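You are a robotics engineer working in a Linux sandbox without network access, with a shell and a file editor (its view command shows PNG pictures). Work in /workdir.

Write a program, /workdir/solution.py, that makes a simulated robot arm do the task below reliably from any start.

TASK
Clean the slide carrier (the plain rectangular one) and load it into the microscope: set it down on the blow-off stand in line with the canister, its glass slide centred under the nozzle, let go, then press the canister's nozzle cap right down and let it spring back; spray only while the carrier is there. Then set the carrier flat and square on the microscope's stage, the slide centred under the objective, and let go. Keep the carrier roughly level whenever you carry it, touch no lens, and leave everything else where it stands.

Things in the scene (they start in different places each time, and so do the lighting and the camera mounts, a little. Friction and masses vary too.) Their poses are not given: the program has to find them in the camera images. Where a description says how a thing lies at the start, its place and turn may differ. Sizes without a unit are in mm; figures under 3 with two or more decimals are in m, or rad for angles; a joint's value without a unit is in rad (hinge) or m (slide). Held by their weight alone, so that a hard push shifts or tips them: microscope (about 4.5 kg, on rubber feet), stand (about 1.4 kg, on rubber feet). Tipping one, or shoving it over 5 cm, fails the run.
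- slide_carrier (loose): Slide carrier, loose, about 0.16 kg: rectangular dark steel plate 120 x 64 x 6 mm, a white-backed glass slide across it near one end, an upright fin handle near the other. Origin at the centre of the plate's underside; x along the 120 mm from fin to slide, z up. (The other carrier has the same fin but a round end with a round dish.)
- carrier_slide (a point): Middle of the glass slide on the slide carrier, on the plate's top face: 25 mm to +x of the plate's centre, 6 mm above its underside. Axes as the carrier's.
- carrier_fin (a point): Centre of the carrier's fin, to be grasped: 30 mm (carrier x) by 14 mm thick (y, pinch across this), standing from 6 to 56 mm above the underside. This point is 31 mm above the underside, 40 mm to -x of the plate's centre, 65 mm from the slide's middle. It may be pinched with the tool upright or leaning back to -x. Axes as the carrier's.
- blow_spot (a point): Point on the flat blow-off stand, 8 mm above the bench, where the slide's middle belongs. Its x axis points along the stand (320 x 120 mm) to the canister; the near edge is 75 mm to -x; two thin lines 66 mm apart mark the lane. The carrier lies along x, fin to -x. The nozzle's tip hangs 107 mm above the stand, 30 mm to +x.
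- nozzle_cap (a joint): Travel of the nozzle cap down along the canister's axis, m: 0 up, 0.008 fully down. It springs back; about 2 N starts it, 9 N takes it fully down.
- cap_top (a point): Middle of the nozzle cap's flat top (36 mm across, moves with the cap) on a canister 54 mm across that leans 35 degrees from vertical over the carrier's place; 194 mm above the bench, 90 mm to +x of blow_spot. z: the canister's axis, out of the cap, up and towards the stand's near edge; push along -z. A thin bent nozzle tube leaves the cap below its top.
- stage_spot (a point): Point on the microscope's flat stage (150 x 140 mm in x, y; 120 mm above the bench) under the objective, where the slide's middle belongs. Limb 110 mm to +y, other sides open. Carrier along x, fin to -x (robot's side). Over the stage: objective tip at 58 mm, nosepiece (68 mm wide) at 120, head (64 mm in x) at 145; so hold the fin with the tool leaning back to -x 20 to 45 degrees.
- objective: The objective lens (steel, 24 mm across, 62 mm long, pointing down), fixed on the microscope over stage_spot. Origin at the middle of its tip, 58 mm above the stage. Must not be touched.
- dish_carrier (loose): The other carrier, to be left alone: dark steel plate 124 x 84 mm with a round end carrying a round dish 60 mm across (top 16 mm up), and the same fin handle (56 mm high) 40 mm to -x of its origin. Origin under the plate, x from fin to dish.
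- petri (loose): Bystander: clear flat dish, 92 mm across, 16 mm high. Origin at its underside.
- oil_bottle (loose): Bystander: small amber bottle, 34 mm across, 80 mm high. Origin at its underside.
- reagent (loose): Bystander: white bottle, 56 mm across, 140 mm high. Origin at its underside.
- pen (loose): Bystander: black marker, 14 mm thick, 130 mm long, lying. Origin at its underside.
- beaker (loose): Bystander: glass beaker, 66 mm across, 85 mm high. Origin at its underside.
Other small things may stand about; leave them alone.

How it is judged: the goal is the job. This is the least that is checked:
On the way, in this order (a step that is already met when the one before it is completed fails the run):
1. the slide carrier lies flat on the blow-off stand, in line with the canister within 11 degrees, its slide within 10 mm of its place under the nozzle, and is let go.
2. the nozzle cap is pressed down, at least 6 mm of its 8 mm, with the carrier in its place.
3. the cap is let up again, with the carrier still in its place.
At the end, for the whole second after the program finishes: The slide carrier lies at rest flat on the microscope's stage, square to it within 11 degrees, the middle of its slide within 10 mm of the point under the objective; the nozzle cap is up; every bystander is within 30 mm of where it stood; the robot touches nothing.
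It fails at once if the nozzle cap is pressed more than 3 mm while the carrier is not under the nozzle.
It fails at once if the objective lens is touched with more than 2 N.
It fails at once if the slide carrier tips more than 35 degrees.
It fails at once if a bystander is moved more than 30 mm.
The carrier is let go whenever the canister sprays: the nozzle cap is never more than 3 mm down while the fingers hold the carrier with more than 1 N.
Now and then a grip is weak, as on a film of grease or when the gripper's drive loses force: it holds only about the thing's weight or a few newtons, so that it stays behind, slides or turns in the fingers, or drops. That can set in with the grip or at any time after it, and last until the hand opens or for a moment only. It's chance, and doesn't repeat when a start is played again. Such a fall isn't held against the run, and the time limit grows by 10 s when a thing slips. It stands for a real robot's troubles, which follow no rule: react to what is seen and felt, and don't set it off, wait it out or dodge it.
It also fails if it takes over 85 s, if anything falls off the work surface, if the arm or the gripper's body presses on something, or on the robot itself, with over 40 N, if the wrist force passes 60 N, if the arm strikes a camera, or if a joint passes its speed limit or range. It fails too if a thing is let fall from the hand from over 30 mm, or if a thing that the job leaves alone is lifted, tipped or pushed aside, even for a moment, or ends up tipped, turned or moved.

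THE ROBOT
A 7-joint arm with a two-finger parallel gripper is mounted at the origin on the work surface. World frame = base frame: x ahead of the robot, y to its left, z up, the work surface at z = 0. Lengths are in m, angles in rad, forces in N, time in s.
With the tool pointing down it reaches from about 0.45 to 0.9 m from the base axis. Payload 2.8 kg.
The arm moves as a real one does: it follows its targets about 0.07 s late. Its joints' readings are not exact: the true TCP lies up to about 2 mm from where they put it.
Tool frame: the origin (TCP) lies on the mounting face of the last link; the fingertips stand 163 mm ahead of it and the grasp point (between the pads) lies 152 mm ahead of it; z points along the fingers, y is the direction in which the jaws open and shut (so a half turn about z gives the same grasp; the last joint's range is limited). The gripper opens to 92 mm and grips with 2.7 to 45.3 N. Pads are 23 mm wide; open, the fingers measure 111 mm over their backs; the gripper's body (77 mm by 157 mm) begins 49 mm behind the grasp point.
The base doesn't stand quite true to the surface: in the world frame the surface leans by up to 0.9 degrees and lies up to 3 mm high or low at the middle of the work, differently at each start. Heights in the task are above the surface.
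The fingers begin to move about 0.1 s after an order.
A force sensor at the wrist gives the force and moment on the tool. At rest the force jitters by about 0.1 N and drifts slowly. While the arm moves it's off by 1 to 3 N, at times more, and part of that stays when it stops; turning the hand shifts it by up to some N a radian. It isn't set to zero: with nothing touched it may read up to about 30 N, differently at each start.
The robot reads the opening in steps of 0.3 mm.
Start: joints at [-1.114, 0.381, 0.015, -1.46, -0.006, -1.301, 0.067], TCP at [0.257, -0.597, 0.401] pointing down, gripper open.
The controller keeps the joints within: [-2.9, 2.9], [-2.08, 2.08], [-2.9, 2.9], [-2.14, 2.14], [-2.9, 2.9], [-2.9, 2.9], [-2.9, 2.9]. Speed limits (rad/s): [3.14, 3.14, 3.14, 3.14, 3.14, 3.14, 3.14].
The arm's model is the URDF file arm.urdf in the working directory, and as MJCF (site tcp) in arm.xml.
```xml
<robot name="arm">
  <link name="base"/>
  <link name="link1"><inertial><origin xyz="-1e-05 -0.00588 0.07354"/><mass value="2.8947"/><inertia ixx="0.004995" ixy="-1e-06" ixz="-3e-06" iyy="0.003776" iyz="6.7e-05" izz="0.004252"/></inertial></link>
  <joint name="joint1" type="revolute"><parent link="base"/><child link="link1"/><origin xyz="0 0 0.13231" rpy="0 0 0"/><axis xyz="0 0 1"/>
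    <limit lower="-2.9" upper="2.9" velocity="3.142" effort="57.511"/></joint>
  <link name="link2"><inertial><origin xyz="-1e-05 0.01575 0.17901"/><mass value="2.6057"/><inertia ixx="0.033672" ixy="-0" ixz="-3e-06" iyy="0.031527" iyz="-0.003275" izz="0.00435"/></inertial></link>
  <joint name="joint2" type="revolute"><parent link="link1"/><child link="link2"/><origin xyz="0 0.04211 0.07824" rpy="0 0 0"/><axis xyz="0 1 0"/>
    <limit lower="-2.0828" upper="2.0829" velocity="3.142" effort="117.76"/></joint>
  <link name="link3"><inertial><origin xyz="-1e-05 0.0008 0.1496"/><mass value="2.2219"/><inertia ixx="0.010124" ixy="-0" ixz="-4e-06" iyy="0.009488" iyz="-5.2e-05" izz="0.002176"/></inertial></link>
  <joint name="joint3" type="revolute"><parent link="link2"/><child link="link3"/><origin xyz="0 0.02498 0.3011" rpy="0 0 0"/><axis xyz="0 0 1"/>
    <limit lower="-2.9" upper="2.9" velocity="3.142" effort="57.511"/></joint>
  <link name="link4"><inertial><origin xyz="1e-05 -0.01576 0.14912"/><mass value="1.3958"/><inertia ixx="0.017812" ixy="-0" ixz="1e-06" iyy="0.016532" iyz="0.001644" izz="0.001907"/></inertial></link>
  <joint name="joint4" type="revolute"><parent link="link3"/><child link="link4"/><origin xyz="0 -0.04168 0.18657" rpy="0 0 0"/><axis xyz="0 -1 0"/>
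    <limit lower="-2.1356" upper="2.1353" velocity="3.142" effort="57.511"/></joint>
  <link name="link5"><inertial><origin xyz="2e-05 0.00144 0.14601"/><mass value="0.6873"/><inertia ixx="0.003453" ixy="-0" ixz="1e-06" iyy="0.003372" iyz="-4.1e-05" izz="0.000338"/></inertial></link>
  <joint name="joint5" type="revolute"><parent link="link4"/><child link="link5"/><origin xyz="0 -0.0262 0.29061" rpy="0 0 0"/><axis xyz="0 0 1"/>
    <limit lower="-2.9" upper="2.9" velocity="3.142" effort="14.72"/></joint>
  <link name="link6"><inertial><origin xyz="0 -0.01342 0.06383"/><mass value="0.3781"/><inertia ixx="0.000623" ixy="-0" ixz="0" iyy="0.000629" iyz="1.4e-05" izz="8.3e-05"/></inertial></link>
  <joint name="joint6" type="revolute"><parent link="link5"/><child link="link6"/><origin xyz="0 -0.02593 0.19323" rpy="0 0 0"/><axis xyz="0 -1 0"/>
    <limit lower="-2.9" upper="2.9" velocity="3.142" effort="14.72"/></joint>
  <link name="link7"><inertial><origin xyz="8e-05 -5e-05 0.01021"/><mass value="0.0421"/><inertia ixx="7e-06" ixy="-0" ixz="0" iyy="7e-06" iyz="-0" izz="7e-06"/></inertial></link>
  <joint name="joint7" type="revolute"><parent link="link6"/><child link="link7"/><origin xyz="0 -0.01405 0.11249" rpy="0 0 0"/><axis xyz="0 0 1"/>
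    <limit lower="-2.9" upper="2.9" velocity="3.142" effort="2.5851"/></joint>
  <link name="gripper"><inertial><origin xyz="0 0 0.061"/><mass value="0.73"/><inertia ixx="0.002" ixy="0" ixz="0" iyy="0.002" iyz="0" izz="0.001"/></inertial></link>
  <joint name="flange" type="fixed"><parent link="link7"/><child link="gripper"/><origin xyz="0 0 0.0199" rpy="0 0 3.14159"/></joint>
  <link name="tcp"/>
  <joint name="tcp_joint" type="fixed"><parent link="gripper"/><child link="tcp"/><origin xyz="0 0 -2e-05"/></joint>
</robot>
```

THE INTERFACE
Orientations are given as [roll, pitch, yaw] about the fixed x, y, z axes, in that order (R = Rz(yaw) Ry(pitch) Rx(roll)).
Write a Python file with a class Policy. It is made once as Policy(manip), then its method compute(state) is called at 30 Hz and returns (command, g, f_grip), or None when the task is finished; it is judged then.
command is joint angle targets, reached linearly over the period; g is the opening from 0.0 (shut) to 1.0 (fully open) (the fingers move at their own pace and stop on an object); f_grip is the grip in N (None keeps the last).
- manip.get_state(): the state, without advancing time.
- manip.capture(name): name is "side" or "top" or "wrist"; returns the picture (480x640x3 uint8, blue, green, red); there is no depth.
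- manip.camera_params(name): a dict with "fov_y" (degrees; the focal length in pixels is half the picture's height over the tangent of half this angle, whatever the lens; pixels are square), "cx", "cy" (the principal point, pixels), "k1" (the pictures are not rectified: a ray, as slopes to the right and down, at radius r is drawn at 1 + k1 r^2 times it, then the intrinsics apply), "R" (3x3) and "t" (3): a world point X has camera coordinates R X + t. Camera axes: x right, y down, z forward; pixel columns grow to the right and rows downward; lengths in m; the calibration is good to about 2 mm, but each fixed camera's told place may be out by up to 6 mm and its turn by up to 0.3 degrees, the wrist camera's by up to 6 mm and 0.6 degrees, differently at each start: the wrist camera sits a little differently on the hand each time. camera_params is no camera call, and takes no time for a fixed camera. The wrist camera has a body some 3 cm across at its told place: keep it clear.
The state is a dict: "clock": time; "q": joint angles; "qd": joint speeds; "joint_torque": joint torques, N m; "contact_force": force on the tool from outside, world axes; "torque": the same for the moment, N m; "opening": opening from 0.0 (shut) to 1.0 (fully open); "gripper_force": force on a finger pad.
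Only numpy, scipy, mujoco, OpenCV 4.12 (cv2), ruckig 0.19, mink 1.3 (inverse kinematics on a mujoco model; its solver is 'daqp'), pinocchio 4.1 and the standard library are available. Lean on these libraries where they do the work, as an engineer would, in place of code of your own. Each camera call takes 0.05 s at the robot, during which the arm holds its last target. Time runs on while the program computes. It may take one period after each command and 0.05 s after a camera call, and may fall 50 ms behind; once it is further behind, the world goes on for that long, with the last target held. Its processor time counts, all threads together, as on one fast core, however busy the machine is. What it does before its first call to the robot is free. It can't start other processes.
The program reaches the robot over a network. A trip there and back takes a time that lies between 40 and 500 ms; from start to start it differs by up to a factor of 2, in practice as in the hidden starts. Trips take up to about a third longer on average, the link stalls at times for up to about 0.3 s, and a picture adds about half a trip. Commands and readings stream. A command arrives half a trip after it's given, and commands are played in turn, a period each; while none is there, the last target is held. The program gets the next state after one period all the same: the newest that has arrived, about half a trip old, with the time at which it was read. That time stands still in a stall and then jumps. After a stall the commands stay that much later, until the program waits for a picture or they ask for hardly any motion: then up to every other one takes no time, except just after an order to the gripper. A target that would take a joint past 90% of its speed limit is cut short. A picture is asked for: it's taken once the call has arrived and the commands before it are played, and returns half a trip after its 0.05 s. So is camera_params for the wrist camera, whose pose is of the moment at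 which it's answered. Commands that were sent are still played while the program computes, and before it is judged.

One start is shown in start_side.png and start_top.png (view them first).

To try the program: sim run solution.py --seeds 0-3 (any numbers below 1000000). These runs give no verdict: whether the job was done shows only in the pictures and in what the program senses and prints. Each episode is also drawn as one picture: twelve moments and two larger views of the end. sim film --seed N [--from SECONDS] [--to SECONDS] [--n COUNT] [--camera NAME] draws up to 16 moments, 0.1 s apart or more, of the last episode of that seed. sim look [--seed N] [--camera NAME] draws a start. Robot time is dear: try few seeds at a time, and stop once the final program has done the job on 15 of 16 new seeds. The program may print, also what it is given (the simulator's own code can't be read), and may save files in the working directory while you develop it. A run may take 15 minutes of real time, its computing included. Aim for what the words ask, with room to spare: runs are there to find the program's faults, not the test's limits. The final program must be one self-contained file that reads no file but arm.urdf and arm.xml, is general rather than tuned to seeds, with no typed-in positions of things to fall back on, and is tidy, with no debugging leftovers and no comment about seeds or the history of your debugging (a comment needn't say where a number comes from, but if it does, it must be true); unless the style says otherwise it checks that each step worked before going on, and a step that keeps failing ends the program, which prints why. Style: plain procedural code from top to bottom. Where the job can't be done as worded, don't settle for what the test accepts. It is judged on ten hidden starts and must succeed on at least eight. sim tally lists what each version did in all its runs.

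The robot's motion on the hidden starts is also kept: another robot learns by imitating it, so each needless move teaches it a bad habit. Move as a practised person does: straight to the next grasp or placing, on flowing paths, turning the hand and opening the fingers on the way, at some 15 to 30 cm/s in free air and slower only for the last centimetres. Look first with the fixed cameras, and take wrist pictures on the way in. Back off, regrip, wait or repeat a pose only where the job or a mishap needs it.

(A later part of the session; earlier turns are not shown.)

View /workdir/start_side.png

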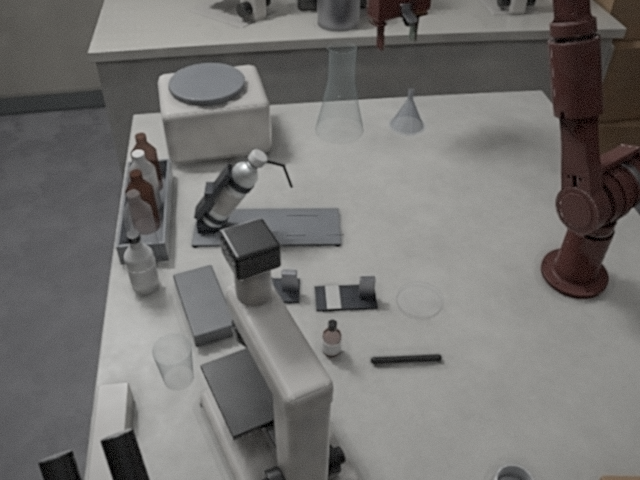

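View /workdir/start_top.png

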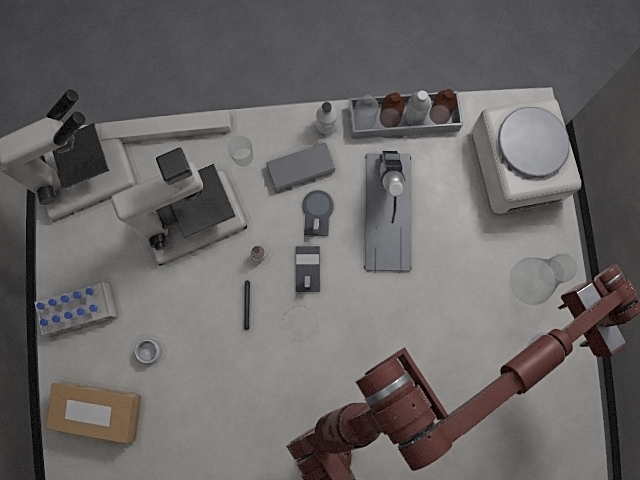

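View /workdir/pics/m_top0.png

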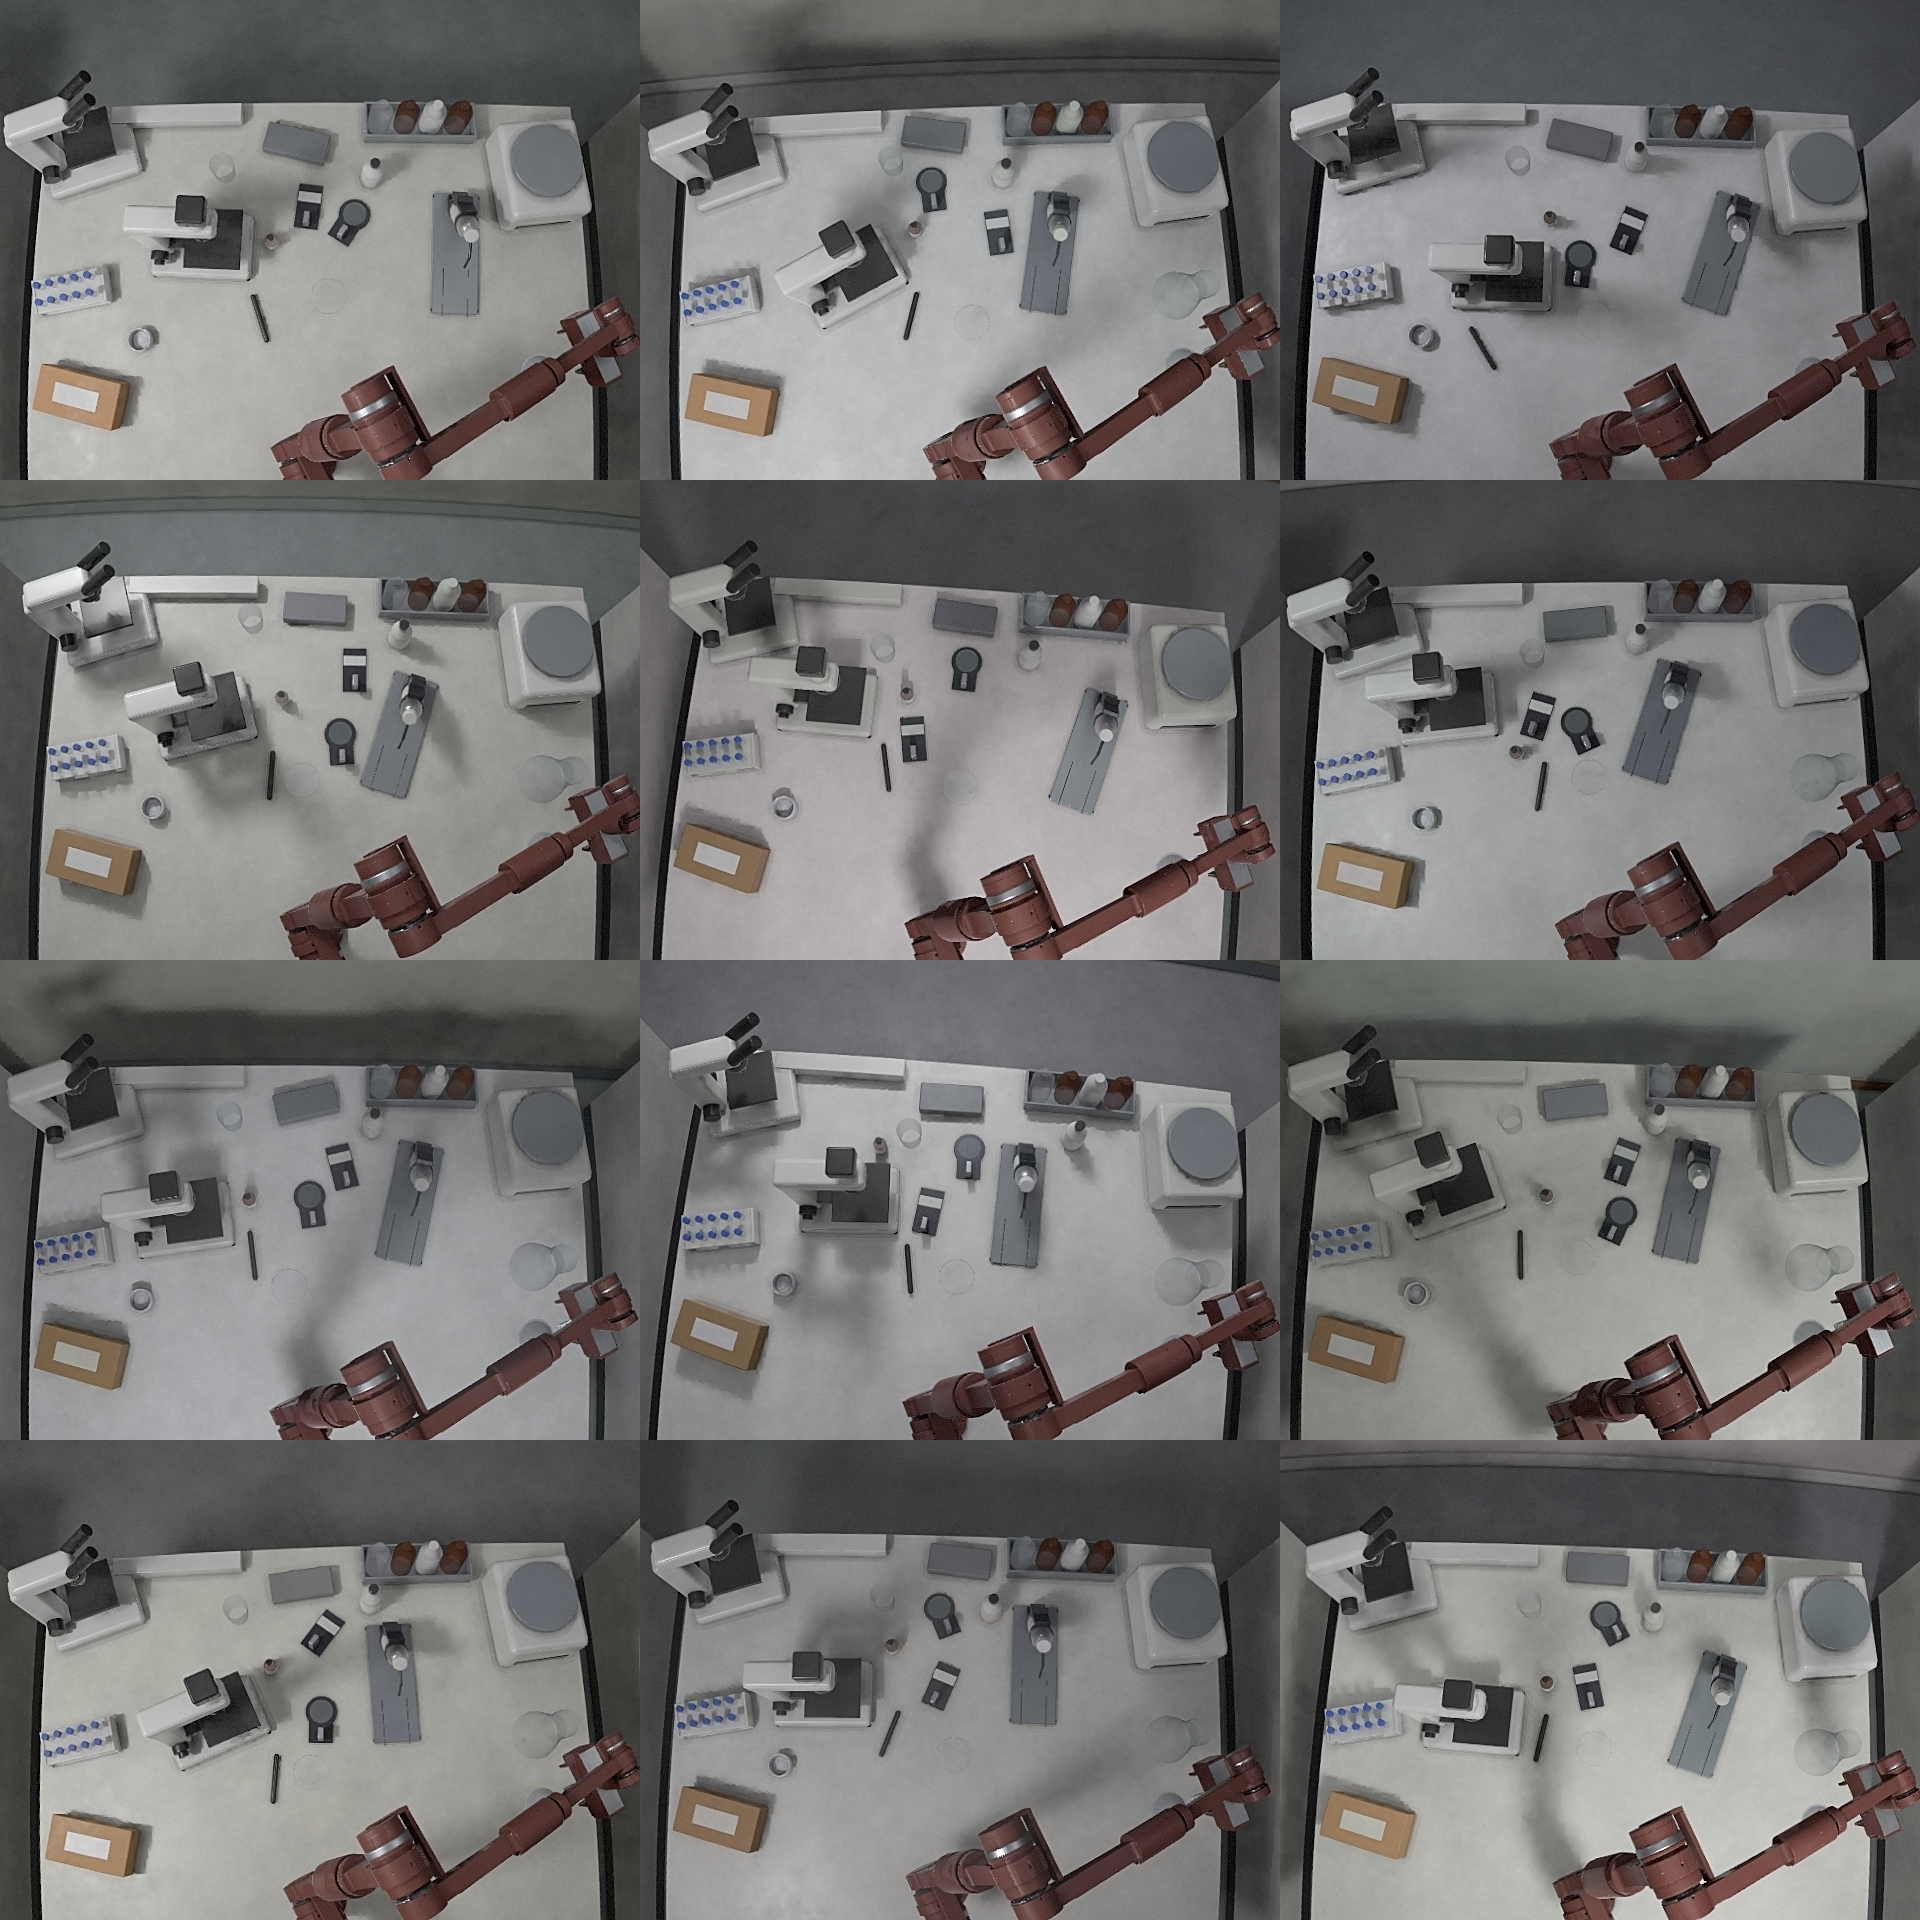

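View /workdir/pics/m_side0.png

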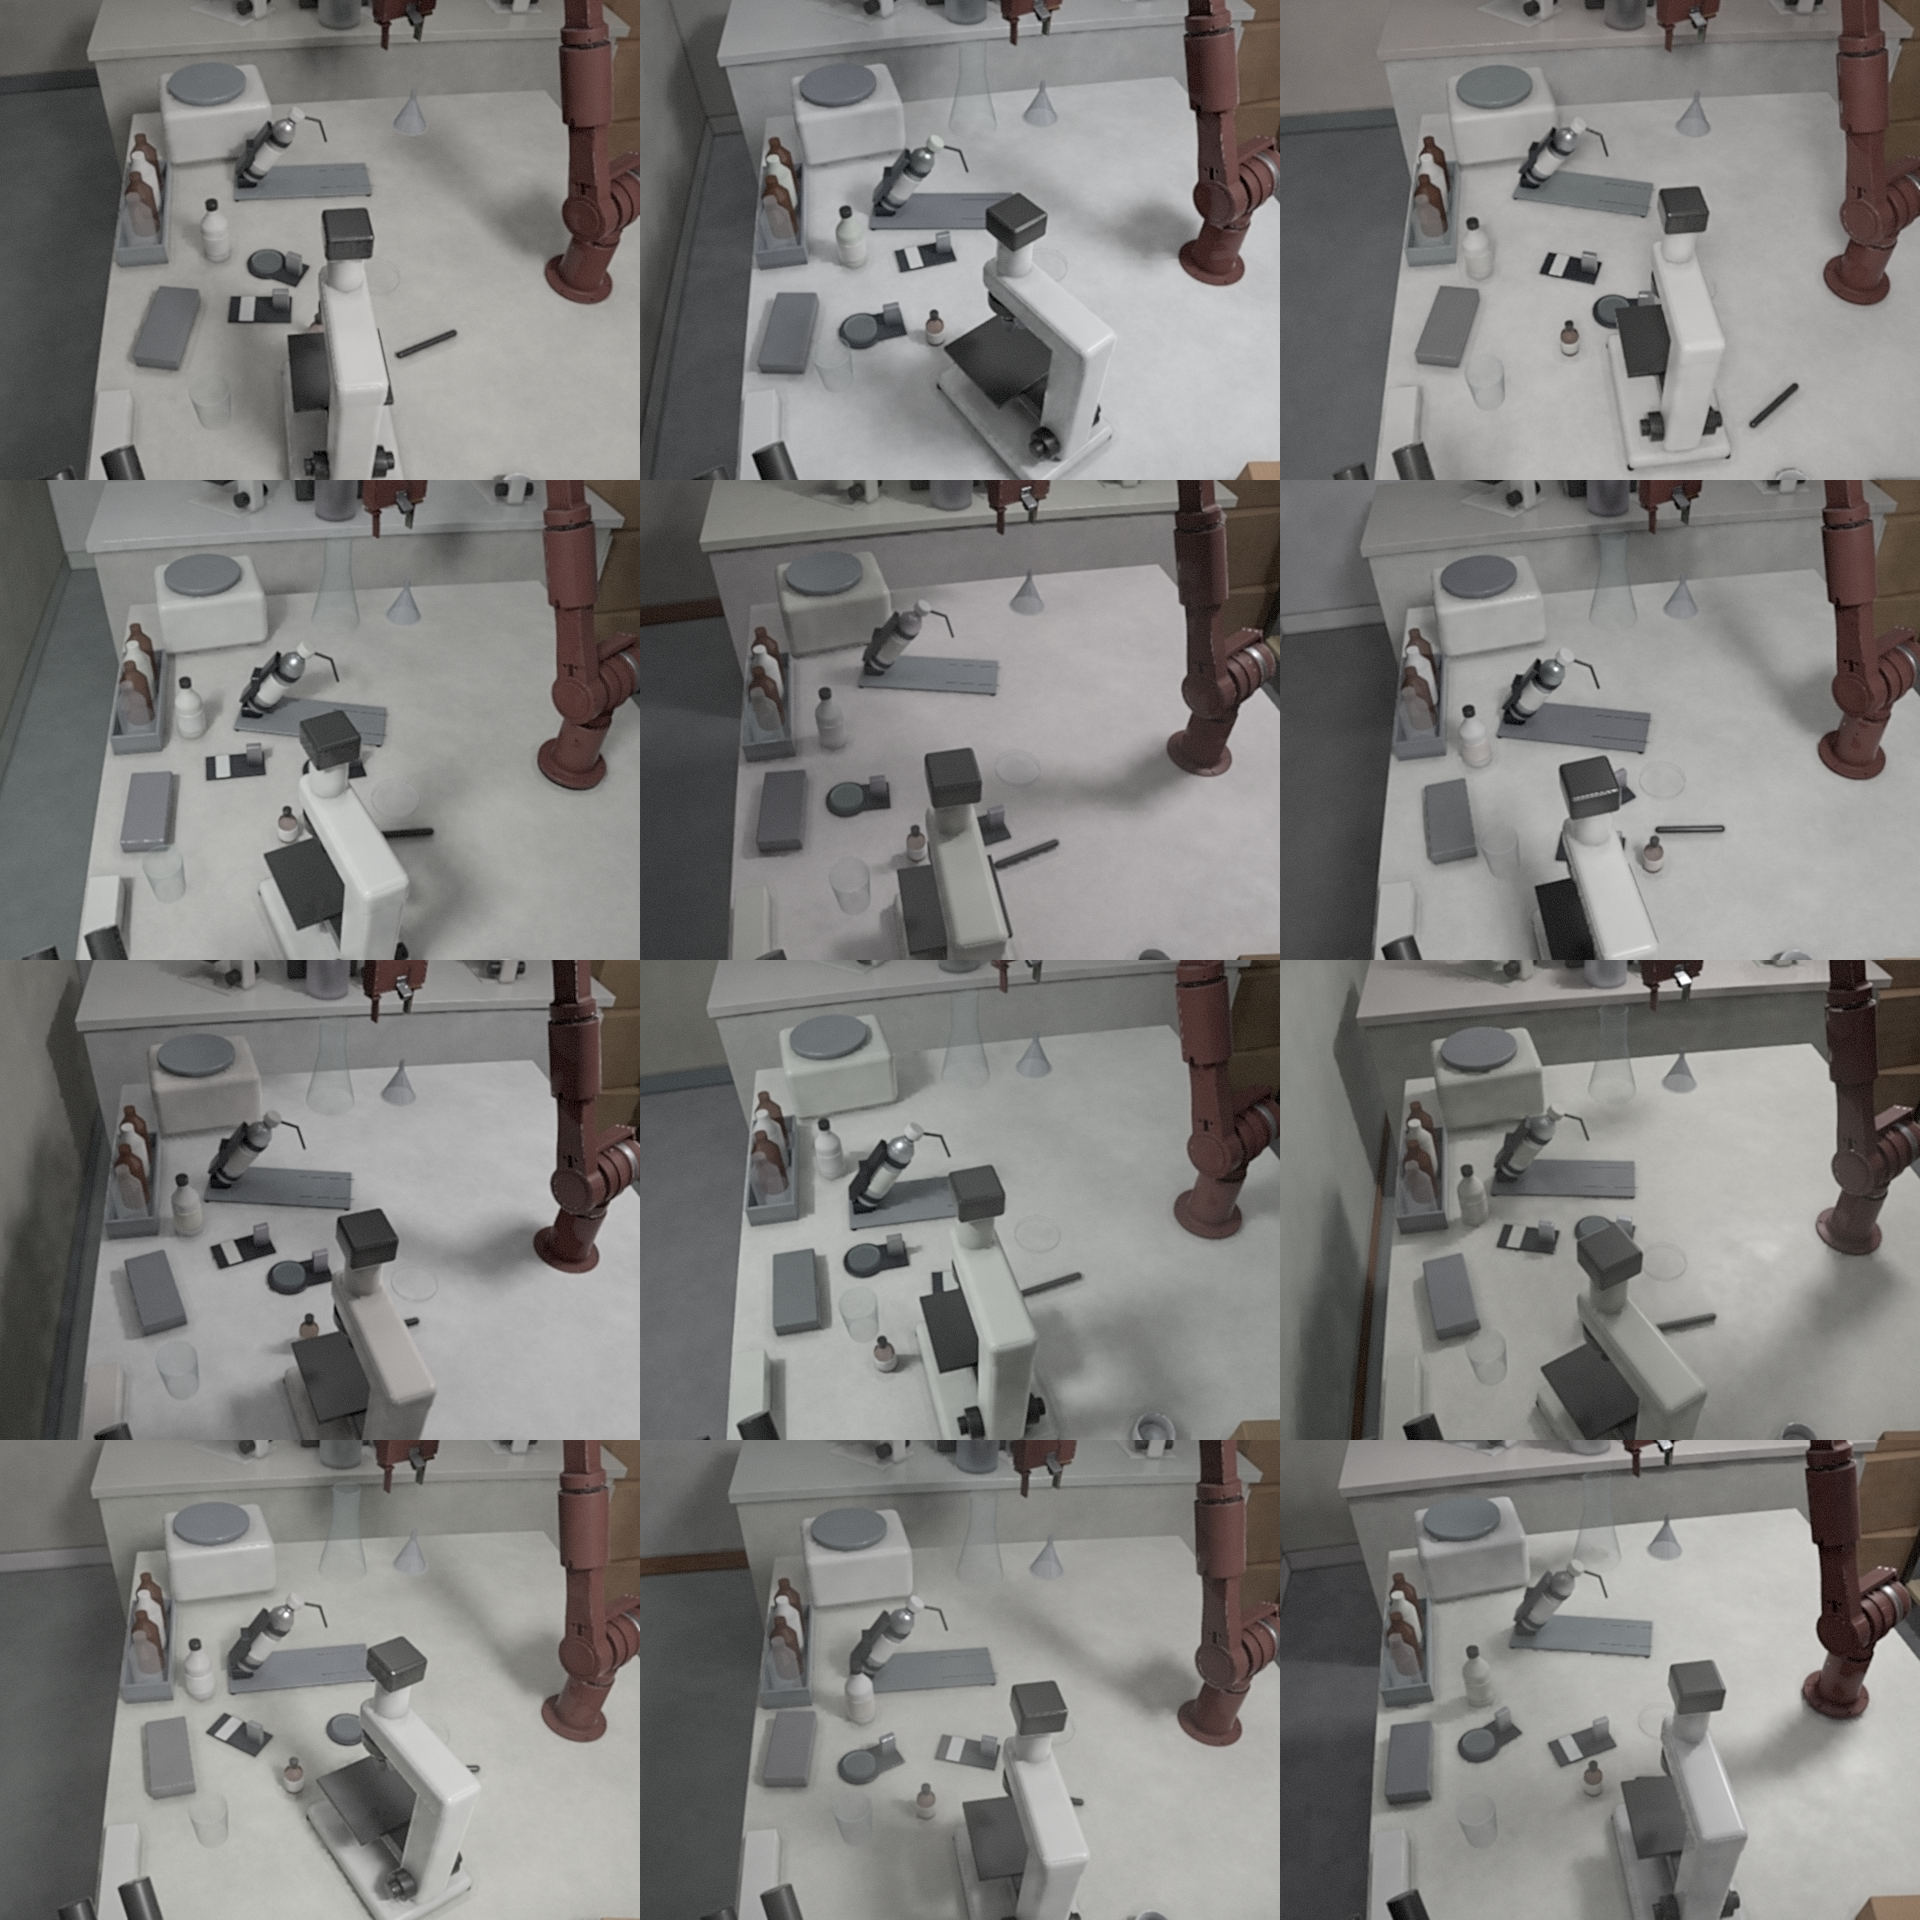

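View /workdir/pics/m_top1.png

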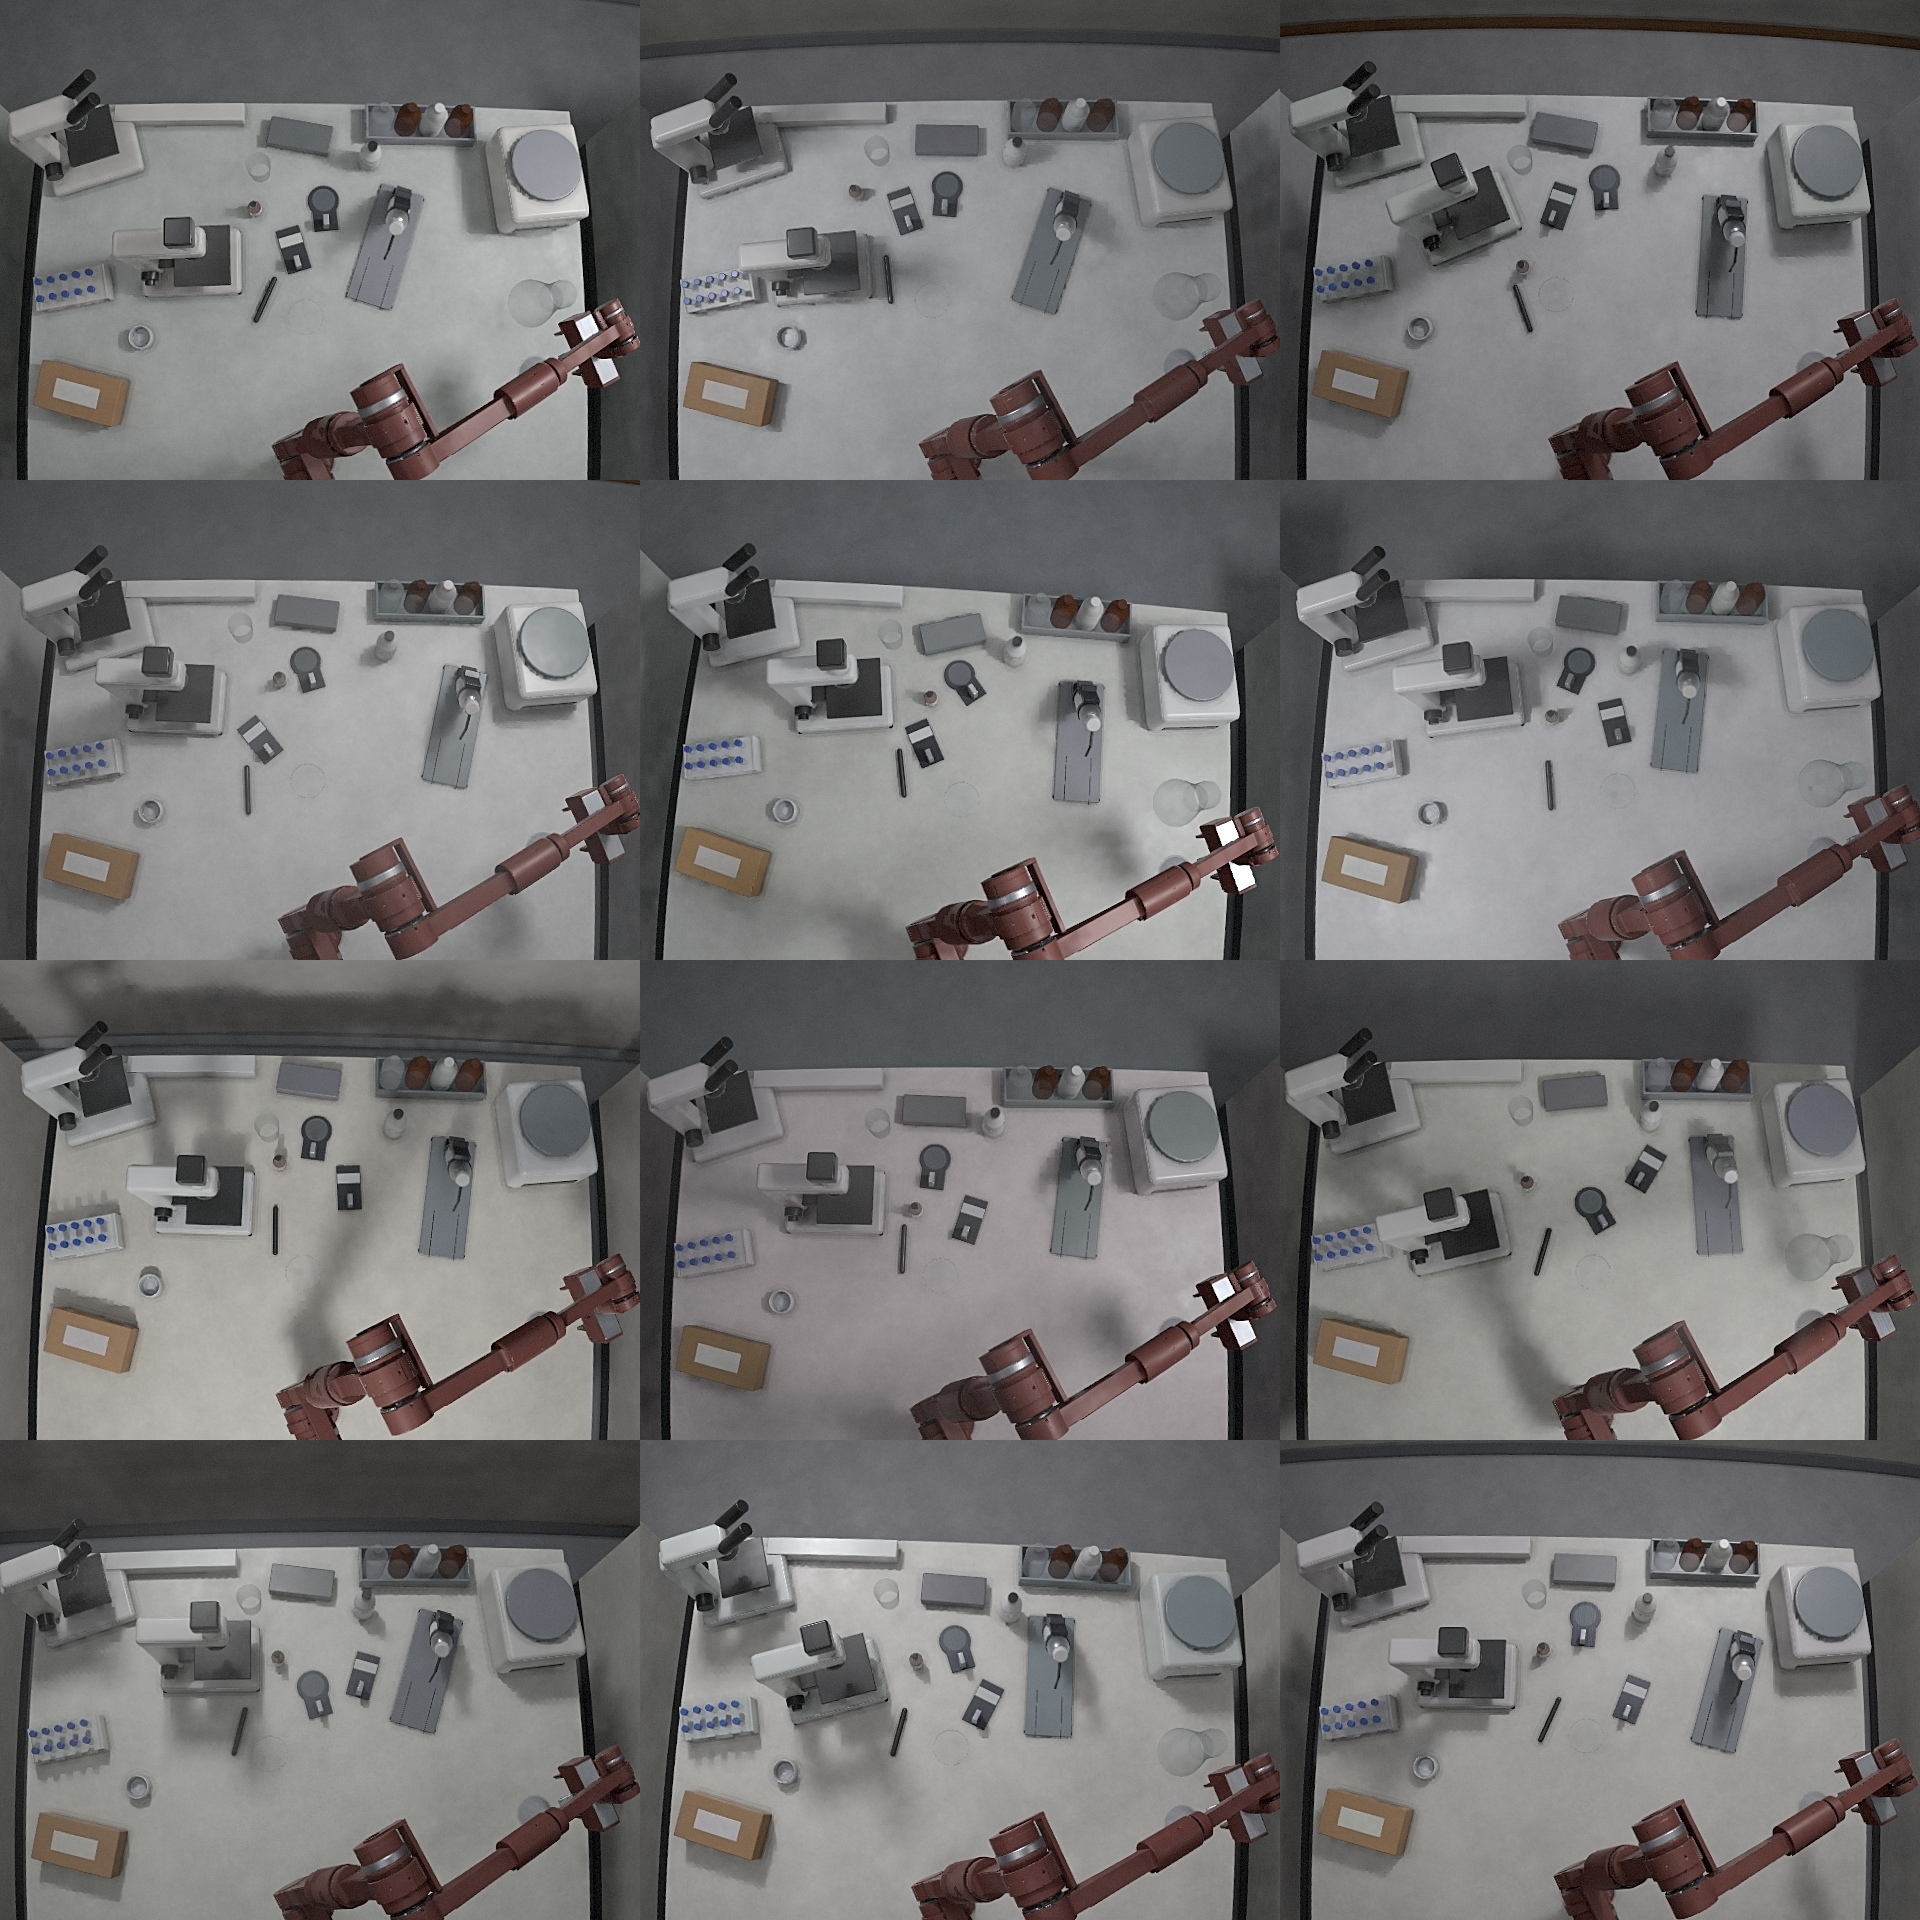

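```bash
cd /workdir; cat > dev/u.py <<'E'
import pickle,cv2,numpy as np,mujoco
np.set_printoptions(precision=4,suppress=True,linewidth=160)
def load(i): return pickle.load(open(f'/workdir/data/s{i}.pkl','rb'))
def proj(p,X):
    c=X@p['R'].T+p['t']; s=c[...,:2]/c[...,2:]
    f=240/np.tan(np.radians(p['fov_y'])/2)
    return s*(1+p['k1']*(s**2).sum(-1,keepdims=True))*f+[p['cx'],p['cy']]
def ortho(im,p,z,x0,x1,y0,y1,res):
    xs=np.arange(x1,x0,-res); ys=np.arange(y1,y0,-res)
    X=np.stack([*np.meshgrid(xs,ys,indexing='ij'),np.full((len(xs),len(ys)),z)],-1)
    uv=proj(p,X).astype(np.float32)
    return cv2.remap(im,uv[...,0],uv[...,1],cv2.INTER_CUBIC)
M=mujoco.MjModel.from_xml_path('/workdir/arm.xml');Dd=mujoco.MjData(M)
def fk(q):
    Dd.qpos[:]=q;mujoco.mj_kinematics(M,Dd);return Dd.site_xpos[0].copy(),Dd.site_xmat[0].reshape(3,3).copy()
E
cat > dev/a.py <<'E'
from u import *
for i in range(6):
    d=load(i);p,R=fk(d['st']['q']);w=d['wrist_p']
    print(R.T@(-w['R'].T@w['t']-p),(w['R']@R).ravel())
print(R)
ims=[]
for i in (0,1,3,9,12,17):
    d=load(i);o=ortho(d['top'],d['top_p'],0.008,0.3,1.0,-0.5,0.5,0.001)
    for x in np.arange(.3,1,.1): cv2.line(o,(0,int((1-x)*1000)),(1000,int((1-x)*1000)),(0,200,0),1)
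    for y in np.arange(0,1000,100): cv2.line(o,(y,0),(y,700),(0,200,0),1)
    ims.append(o[:700,:1000])
cv2.imwrite('pics/a.png',np.vstack([np.hstack(ims[i:i+2]) for i in (0,2,4)]))
cv2.imwrite('pics/b.png',np.vstack([np.hstack([load(i+j)['wrist'] for j in range(3)]) for i in (0,3)]))
E
python dev/a.py
```

View /workdir/pics/a.png

View /workdir/pics/b.png

```text
[0.0846 0.0248 0.0211] [ 0.0013  1.      0.0002 -0.9495  0.0013 -0.3137 -0.3137  0.0003  0.9495]
[0.0846 0.0249 0.0211] [ 0.0013  1.     -0.     -0.9495  0.0012 -0.3137 -0.3137  0.0004  0.9495]
[0.0847 0.0248 0.0211] [ 0.0014  1.      0.0002 -0.9496  0.0014 -0.3136 -0.3136  0.0002  0.9496]
[0.0846 0.0249 0.0211] [ 0.0012  1.      0.0001 -0.9496  0.0012 -0.3136 -0.3136  0.0003  0.9496]
[0.0847 0.0249 0.0211] [ 0.0013  1.      0.0002 -0.9496  0.0012 -0.3135 -0.3135  0.0002  0.9496]
[0.0847 0.0248 0.0211] [ 0.0013  1.      0.0002 -0.9496  0.0013 -0.3136 -0.3136  0.0002  0.9496]
[[ 0.3974 -0.9176  0.0003]
 [-0.9176 -0.3974  0.0014]
 [-0.0012 -0.0008 -1.    ]]
```

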